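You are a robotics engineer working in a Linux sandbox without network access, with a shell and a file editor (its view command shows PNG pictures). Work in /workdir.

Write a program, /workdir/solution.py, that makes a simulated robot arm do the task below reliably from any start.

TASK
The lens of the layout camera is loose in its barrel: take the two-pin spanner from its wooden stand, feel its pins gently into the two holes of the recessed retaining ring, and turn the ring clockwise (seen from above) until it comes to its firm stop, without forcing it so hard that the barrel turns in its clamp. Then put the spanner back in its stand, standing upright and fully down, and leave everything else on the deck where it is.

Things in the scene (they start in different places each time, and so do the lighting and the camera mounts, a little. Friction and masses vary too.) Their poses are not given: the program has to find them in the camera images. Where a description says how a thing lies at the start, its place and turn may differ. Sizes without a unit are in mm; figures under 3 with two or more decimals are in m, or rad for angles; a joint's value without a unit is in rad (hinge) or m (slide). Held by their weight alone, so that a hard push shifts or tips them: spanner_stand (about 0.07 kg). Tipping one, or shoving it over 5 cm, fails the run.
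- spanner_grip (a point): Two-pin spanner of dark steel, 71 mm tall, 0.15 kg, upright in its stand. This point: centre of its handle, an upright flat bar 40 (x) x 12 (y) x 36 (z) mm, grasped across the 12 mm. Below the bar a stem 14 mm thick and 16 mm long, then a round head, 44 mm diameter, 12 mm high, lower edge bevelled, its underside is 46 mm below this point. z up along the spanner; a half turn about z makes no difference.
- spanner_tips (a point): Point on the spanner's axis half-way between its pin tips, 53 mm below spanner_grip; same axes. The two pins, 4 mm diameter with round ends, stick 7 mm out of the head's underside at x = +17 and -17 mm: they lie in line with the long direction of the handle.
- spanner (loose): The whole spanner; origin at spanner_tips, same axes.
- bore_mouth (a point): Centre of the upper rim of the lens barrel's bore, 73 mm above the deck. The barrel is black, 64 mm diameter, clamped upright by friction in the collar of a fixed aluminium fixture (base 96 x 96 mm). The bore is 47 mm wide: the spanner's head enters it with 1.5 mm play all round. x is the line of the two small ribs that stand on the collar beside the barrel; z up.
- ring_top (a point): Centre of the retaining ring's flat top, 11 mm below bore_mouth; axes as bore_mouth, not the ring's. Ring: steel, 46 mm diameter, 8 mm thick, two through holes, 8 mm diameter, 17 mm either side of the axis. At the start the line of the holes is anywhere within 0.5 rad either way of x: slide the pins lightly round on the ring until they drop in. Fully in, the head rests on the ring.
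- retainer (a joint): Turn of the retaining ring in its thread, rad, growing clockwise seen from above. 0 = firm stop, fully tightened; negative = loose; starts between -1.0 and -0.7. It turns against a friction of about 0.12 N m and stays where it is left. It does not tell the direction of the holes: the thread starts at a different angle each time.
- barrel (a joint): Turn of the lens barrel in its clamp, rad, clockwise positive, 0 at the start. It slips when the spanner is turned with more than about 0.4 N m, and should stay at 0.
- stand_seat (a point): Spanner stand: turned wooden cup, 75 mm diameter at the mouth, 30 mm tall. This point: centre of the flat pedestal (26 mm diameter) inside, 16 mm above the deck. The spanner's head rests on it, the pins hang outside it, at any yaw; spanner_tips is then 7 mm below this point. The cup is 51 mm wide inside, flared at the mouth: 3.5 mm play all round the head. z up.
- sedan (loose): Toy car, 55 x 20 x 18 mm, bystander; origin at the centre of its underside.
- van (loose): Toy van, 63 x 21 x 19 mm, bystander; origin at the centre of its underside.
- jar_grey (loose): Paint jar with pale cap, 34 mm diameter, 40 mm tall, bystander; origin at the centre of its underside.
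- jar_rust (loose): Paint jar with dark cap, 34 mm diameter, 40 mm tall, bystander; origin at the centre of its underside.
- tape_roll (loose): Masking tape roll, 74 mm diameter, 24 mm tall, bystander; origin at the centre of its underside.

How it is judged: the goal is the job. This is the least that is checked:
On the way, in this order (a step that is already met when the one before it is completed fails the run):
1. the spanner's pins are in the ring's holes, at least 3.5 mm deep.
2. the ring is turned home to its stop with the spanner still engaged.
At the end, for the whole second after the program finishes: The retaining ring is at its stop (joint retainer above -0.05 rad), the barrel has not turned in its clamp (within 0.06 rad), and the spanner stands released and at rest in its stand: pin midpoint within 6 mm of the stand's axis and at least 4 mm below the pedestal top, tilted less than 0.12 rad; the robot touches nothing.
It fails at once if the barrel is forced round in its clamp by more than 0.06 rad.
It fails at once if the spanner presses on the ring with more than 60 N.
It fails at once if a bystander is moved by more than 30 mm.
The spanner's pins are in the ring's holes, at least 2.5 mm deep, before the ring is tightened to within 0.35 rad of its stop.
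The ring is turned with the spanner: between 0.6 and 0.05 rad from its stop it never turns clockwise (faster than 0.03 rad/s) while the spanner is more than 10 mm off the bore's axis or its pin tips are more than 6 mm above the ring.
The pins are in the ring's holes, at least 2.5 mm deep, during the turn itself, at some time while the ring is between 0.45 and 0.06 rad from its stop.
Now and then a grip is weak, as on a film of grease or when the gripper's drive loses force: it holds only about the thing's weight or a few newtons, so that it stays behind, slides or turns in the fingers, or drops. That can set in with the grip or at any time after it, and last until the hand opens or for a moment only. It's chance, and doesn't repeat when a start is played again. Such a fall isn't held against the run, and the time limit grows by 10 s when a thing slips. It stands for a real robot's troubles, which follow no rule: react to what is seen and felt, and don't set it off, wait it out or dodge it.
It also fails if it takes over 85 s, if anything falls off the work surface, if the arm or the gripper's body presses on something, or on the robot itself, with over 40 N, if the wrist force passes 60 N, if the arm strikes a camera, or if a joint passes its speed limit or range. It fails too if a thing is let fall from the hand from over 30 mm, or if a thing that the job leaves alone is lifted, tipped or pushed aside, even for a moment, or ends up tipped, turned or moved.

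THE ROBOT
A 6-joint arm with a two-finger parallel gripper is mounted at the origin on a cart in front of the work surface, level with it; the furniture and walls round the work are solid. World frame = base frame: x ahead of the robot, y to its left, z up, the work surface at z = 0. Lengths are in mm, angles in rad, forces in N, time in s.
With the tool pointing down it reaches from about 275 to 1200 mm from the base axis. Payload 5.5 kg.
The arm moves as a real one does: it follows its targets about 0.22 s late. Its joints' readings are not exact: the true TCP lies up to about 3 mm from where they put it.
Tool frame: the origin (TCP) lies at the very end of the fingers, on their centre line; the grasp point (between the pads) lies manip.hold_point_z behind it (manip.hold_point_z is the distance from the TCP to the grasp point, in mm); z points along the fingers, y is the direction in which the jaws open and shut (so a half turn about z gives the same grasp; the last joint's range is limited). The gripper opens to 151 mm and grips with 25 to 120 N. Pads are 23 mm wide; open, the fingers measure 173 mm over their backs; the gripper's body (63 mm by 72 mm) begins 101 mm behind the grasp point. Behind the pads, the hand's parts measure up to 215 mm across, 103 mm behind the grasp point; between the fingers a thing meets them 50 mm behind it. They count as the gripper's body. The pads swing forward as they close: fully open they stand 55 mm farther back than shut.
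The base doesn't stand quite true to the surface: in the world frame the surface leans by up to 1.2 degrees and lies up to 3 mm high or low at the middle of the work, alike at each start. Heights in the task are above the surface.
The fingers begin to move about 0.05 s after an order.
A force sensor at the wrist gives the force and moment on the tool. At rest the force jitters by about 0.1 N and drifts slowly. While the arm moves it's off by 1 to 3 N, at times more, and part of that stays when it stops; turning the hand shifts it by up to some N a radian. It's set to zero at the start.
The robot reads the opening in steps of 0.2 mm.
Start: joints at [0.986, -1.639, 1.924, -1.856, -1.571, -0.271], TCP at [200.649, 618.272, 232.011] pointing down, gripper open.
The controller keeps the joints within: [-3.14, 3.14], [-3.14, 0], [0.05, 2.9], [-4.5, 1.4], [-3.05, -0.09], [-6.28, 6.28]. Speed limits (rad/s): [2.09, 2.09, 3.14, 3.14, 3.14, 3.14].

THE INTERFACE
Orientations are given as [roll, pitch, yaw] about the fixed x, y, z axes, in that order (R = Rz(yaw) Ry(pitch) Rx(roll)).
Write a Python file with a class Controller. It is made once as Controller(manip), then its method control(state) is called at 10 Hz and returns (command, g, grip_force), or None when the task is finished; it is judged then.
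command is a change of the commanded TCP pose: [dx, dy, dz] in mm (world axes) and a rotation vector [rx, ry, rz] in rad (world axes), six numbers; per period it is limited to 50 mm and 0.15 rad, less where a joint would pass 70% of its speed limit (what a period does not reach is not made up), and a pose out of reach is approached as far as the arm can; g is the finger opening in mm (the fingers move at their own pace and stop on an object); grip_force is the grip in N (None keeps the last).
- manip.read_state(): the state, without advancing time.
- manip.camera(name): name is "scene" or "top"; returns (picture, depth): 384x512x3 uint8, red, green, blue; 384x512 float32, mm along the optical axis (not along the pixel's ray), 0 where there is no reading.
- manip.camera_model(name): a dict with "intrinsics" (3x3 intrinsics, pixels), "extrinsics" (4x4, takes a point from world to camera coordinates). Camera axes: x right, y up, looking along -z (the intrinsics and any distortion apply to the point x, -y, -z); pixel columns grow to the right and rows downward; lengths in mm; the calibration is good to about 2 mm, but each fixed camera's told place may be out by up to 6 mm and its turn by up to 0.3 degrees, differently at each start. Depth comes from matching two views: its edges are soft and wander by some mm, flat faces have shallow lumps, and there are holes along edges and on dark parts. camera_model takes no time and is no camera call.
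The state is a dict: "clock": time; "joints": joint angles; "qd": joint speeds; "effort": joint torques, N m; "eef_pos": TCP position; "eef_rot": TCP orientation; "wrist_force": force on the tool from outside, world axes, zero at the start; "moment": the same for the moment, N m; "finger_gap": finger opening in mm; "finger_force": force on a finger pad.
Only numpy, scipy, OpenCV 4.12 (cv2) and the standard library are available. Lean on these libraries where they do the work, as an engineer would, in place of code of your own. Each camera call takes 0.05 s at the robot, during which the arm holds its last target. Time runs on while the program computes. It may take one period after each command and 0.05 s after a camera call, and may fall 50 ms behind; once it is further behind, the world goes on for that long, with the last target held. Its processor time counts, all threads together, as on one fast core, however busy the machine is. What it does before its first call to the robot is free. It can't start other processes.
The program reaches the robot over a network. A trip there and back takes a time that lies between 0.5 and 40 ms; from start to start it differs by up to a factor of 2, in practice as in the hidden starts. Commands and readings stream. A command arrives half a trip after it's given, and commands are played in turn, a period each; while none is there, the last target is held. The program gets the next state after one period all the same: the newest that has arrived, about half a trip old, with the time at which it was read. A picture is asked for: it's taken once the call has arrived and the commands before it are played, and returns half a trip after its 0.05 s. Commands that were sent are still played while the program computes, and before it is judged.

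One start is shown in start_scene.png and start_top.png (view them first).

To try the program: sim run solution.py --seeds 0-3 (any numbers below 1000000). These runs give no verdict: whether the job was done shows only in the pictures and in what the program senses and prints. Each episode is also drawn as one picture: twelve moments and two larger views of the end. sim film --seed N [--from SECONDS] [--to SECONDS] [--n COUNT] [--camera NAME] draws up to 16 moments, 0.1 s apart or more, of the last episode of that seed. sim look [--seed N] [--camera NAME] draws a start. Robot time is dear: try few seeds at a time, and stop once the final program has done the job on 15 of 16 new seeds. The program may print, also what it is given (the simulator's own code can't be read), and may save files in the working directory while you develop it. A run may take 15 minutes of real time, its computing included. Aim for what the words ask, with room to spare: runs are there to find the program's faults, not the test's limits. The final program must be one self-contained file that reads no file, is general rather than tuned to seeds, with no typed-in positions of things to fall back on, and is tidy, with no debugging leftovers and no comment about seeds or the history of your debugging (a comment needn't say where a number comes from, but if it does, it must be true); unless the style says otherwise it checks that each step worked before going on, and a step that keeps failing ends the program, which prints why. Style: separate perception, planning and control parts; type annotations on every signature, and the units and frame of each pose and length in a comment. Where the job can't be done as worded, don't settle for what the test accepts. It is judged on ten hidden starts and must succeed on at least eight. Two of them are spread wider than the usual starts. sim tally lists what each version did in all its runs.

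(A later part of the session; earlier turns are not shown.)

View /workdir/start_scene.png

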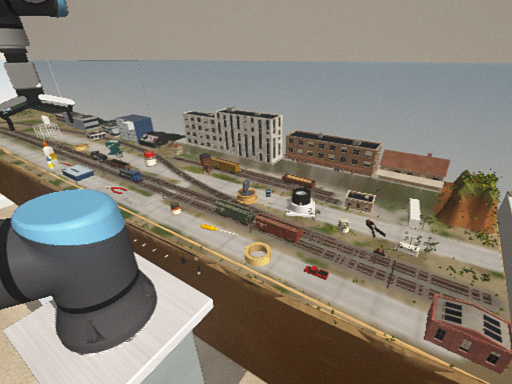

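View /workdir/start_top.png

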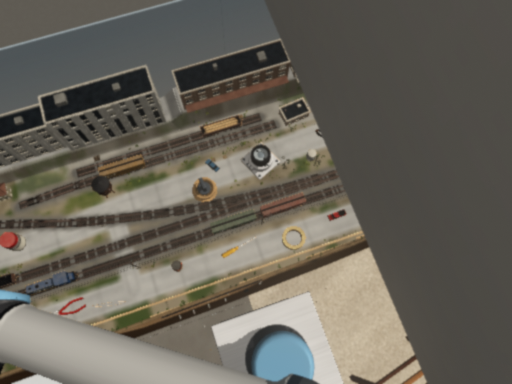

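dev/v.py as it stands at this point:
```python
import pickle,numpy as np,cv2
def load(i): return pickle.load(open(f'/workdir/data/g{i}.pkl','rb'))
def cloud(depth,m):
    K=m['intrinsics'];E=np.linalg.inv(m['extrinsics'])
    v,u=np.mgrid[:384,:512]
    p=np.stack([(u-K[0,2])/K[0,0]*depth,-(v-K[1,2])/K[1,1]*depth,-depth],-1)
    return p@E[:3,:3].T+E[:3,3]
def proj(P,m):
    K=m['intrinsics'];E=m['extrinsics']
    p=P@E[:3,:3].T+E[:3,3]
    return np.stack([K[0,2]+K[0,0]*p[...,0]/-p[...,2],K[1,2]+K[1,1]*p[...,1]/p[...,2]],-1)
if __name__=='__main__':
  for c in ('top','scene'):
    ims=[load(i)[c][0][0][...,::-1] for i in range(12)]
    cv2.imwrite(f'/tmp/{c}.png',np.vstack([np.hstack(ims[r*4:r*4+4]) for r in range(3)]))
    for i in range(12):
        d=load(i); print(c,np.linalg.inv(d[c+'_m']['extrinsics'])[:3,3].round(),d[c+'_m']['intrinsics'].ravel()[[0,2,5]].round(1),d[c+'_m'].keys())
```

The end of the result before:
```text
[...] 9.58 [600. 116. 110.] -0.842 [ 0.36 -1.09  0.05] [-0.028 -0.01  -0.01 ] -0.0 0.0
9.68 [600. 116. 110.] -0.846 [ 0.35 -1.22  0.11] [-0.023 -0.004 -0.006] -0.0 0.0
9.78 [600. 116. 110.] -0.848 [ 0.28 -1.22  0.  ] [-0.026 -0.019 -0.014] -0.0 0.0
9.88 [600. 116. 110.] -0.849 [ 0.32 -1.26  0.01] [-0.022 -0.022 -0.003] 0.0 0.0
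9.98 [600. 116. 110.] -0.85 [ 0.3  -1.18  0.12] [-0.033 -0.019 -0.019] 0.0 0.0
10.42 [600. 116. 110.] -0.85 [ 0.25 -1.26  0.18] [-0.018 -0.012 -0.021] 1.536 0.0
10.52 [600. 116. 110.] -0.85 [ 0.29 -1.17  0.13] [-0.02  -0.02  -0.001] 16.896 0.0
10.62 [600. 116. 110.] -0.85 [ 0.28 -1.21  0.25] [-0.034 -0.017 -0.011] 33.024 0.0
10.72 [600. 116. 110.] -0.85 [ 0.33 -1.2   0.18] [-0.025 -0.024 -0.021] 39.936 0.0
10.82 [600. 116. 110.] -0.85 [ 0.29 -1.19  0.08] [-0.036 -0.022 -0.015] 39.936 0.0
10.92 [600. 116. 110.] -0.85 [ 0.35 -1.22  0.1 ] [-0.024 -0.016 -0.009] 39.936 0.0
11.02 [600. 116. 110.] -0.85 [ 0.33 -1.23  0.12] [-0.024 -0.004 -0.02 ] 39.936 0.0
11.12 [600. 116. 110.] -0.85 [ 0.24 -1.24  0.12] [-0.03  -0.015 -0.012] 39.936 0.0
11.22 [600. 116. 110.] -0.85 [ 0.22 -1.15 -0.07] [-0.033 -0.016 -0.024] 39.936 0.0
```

```bash
cd /workdir/dev; cat > v5.py <<'E'
from v import *
np.set_printoptions(linewidth=220,suppress=True,precision=0)
pics,log=pickle.load(open('/workdir/data/hand.pkl','rb'))
for k in (0,3):
    d=pics[k]; c='scene'; X=d['st']['eef_pos']; u,v=proj(X,d[c+'_m']); print(u,v); u,v=int(u),int(v)
    E=d[c+'_m']['extrinsics']; z0=-(E[2,:3]@X+E[2,3]); print(z0)
    print(np.mean([x[0] for x in d[c]],(0,3))[v-14:v+4,u-7:u+9].astype(int))
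    dd=d[c][0][1][v-14:v+4,u-7:u+9]; print(np.where(dd>0,np.clip(dd-z0,-99,99),-99).astype(int))
# radial profiles
import warnings; warnings.simplefilter('ignore')
d=load(0)
for c in ('top','scene'):
  P=cloud(np.mean([x[1] for x in d[c]],0),d[c+'_m']).reshape(-1,3)
  ims=[]
  for ctr,lo in (((590,-133),65),((603,116),60)):
    s=(np.hypot(*(P[:,:2]-ctr).T)<60)&(P[:,2]>-10)
    Q=P[s]; 
    m=Q[(Q[:,2]>lo+10)&(Q[:,2]<100)][:,:2].mean(0); print(m)
    im=np.zeros((600,500,3),np.uint8)
    for g in range(0,100,10): cv2.line(im,(0,590-g*6),(500,590-g*6),(60,60,60)); cv2.line(im,(g*6,0),(g*6,600),(60,60,60))
    for q in Q: cv2.circle(im,(int(np.hypot(*(q[:2]-m))*6),int(590-(q[2]-8)*6)),1,(255,255,255),-1)
    ims.append(im)
  cv2.imwrite(f'/tmp/{c}.png',np.hstack(ims))
cv2.imwrite('/tmp/a.png',np.hstack([cv2.imread('/tmp/top.png'),cv2.imread('/tmp/scene.png')]))
E
python3 v5.py
```

View /tmp/a.png

```text
235.68049130428963 135.372208563195
976.4773024327869
[[108  87  28  28  29  33  44  87 123 103  44  28  23  34  69 116]
 [119  99  40  20  29  26  36  74 118  98  29  26  24  58 101 117]
 [125 126  93  38  22  31  28  55  77  48  25  25  28  74 117 116]
 [ 76 102 122  95  40  24  29  28  38  28  25  38  77 116 122 116]
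 [ 34  77 129 124 100  40  27  29  30  24  33  74 126 128 124 118]
 [ 32  77 127 128 126  96  37  26  27  30  30  62 103 102 111 113]
 [ 35  75 127 125 129 100  32  26  30  26  29  48  67  46  70 113]
 [ 32  60 112 126 123 103  35  25  29  31  28  48  69  54  68 116]
 [ 32  59 109 128 123 105  31  31  28  28  27  62  84  40  68 116]
 [ 31  56 106 126 126  98  33  25  26  28  28  91 121  73  78 108]
 [ 44  43  92 120 121  99  32  27  30  27  32  65  91  52  82 105]
 [ 44  47  93 120 121 100  35  29  35  29  27  61  80  33  60 108]
 [ 42  45  89 120 122  99  33  29  32  30  29  69  98  43  48  91]
 [ 59  45  94 126 121  99  37  23  27  25  28  72 120  99  84  99]
 [ 60  37  83 125 127 117  73  27  30  32  36  73 116 106 106 115]
 [ 59  34  81 127 124 118  85  51  69 115 115 116 114 101 117 115]
 [ 80  38  75 125 121 115 102 110 109 121 124 123 103  51  59  90]
 [ 81  31  73 126 123 117  96  48  64 103 122 123 101  47  34  76]]
[[-99 -99 -26 -40 -43 -26 -99 -99  99  99 -99 -99 -99 -99 -99 -99]
 [ 99 -99  -3 -38 -42 -35 -99 -99  99 -99 -99 -30 -39 -99 -99  99]
 [ 99 -99 -99 -17 -41 -38 -99 -99 -99 -99 -99 -31 -99 -99 -99  99]
 [ 99  99 -99 -99 -99 -99 -99 -99 -99 -99 -99 -28 -99 -99  99  99]
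 [ 99  99  99 -99 -99 -99 -99 -28 -99 -99 -32 -99 -99  99  99  99]
 [ 99  99  99  99 -99 -99 -99 -99 -99 -99 -99 -99 -99  99  99  99]
 [ 99  99  99  99  99 -99 -99 -16 -29 -99 -99 -99 -99  99  99  99]
 [ 99  99  99  99  99 -99 -99 -11 -30 -28 -99 -99 -99  99  99  99]
 [ 99  99  99  99  99  99 -99 -10 -26 -25 -99  -5 -99  99  99  99]
 [ 99  99  99  99  99  99  92  -7 -23 -22 -25 -10 -99  99  99 -99]
 [ 99  99  99  99  99  99 -99  -8 -23 -22 -22 -12 -99 -99  99  99]
 [ 99  99  99  99  99  99  79  -5 -22 -24 -20  -8 -99 -99  99  99]
 [ 99  99  99  99  99  99  82  -7 -20 -16 -99 -13 -99 -99  99  99]
 [ 99  99  99  99  99  99  95   8  -5  -3 -10  -9 -99 -99  99 -99]
 [ 99  99  99  99  99  99  99  90 -99 -99 -99 -99 -99  99  99  99]
 [ 99  99  99  99  99  99  99  99 -99 -99 -99 -99 -99  99  99  99]
 [ 99  99  99  99  99  99  99  99  99  99  99  99  99  99  99  99]
 [ 99  99  99  99  99  99  99  99  99  99  99  99  99  99 -99  99]]
237.3238709597887 158.75794867079355
1018.4908297946313
[[129 125 122 102  69 100  34  28  32  32  28  36  74 119 126 121]
 [127 115  89  97  71 102  35  26  33  24  27  36  51  83 120 118]
 [129 125 118  99  69 101  40  28  30  32  26  31  33  73 123 120]
 [160 149 129 102  45  44  34  35  31  31  32  31  30  60 113 125]
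 [144 146 147 144 102  34  26  31  31  29  28  28  30  53 104 121]
 [122 121 124 132 111  36  29  31  34  28  34  45  57  71 107 123]
 [119 125 121 127 107  36  22  30  27  27  48  94 138 144 138 128]
 [117 121 122 124 107  37  29  34  32  30  46  94 125 127 129 119]
 [118 122 124 126 103  37  24  31  33  28  46  91 115 108 102  98]
 [118 119 122 129 106  38  27  32  32  26  31  70 111 108  93  96]
 [ 85 102 125 171 162  70  34  29  35  32  26  67 109 104  97  99]
 [153 132  81  91  88  37  23  34  25  31  35  67 108 102 100  98]
 [154 156 149 155 131  56  31  31  33  30  33  64 107 101 101 100]
 [ 84  90 106 133 122  71  31  30  32  30  28  68 111 104  99  94]
 [ 60  60  65  73  71  46  29  31  33  35  32  70 120 113 105 101]
 [ 60  61  57  62  61  55  53  53  52  48  55  89 133 126 121 115]
 [ 63  61  64  68  65  62  61  64  58  59  65 115 169 165 154 142]
 [ 60  58  64  63  62  63  58  56  59  59  62 115 188 173 152 173]]
[[ 99 -99 -99 -99 -99 -99 -99 -55 -61 -57 -37   2 -99 -99  99  99]
 [ 99 -99 -99 -99 -99 -99 -99 -59 -60 -53 -25  -2  99 -99  99  99]
 [ 99  99 -99 -99 -99 -99 -13 -58 -54 -50 -25  -7  99  99  99  99]
 [ 99  99  99 -99 -99 -99 -33 -50 -51 -43 -21  -5  99  99  99  99]
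 [ 99  99  99 -99   6 -26 -46 -47 -47 -42 -27  -8  99  99  99  99]
 [ 99  99  99  99 -99 -30 -43 -45 -40 -38 -99   1  99  99  99  99]
 [ 99  99  99  99 -99 -12 -37 -37 -38 -34 -24  10  99  99  99  99]
 [ 99  99  99  99 -99 -99 -30 -33 -31 -29 -23  22  99  99  99  99]
 [ 99  99  99  99 -99 -99 -29 -28 -25 -27 -23 -99  99  99  99  99]
 [-99  99  99  99 -99  -1 -27 -22 -21 -24 -18 -99  99  99  99  99]
 [ 99  99  99  99  99  -1 -21 -22 -25 -24 -17 -99  99  99  99  99]
 [ 99  99  99  99 -99  -2 -23 -22 -19 -20 -15 -99 -99  99  99  99]
 [ 99  99  99  99 -99  -3 -20 -19 -15 -20 -12 -99  99  99  99  99]
 [ 99  99  99  99 -99   0 -18 -16 -15 -17  -7 -99  99  99  99  99]
 [ 99  99  99  99 -99 -99   0  -3   1   4  10  61  99  99  99  99]
 [ 99  99  99  99  99 -99 -99 -99  99  99  99  99  99  99  99  99]
 [ 99  99  99  99  99  99  99  99  99  99  99  99  99  99  99  99]
 [ 99  99  99  99  99  99  99  99  99  99  99  99  99  99  99  99]]
[ 589. -138.]
[612. 119.]
[ 580. -136.]
[605. 110.]
```

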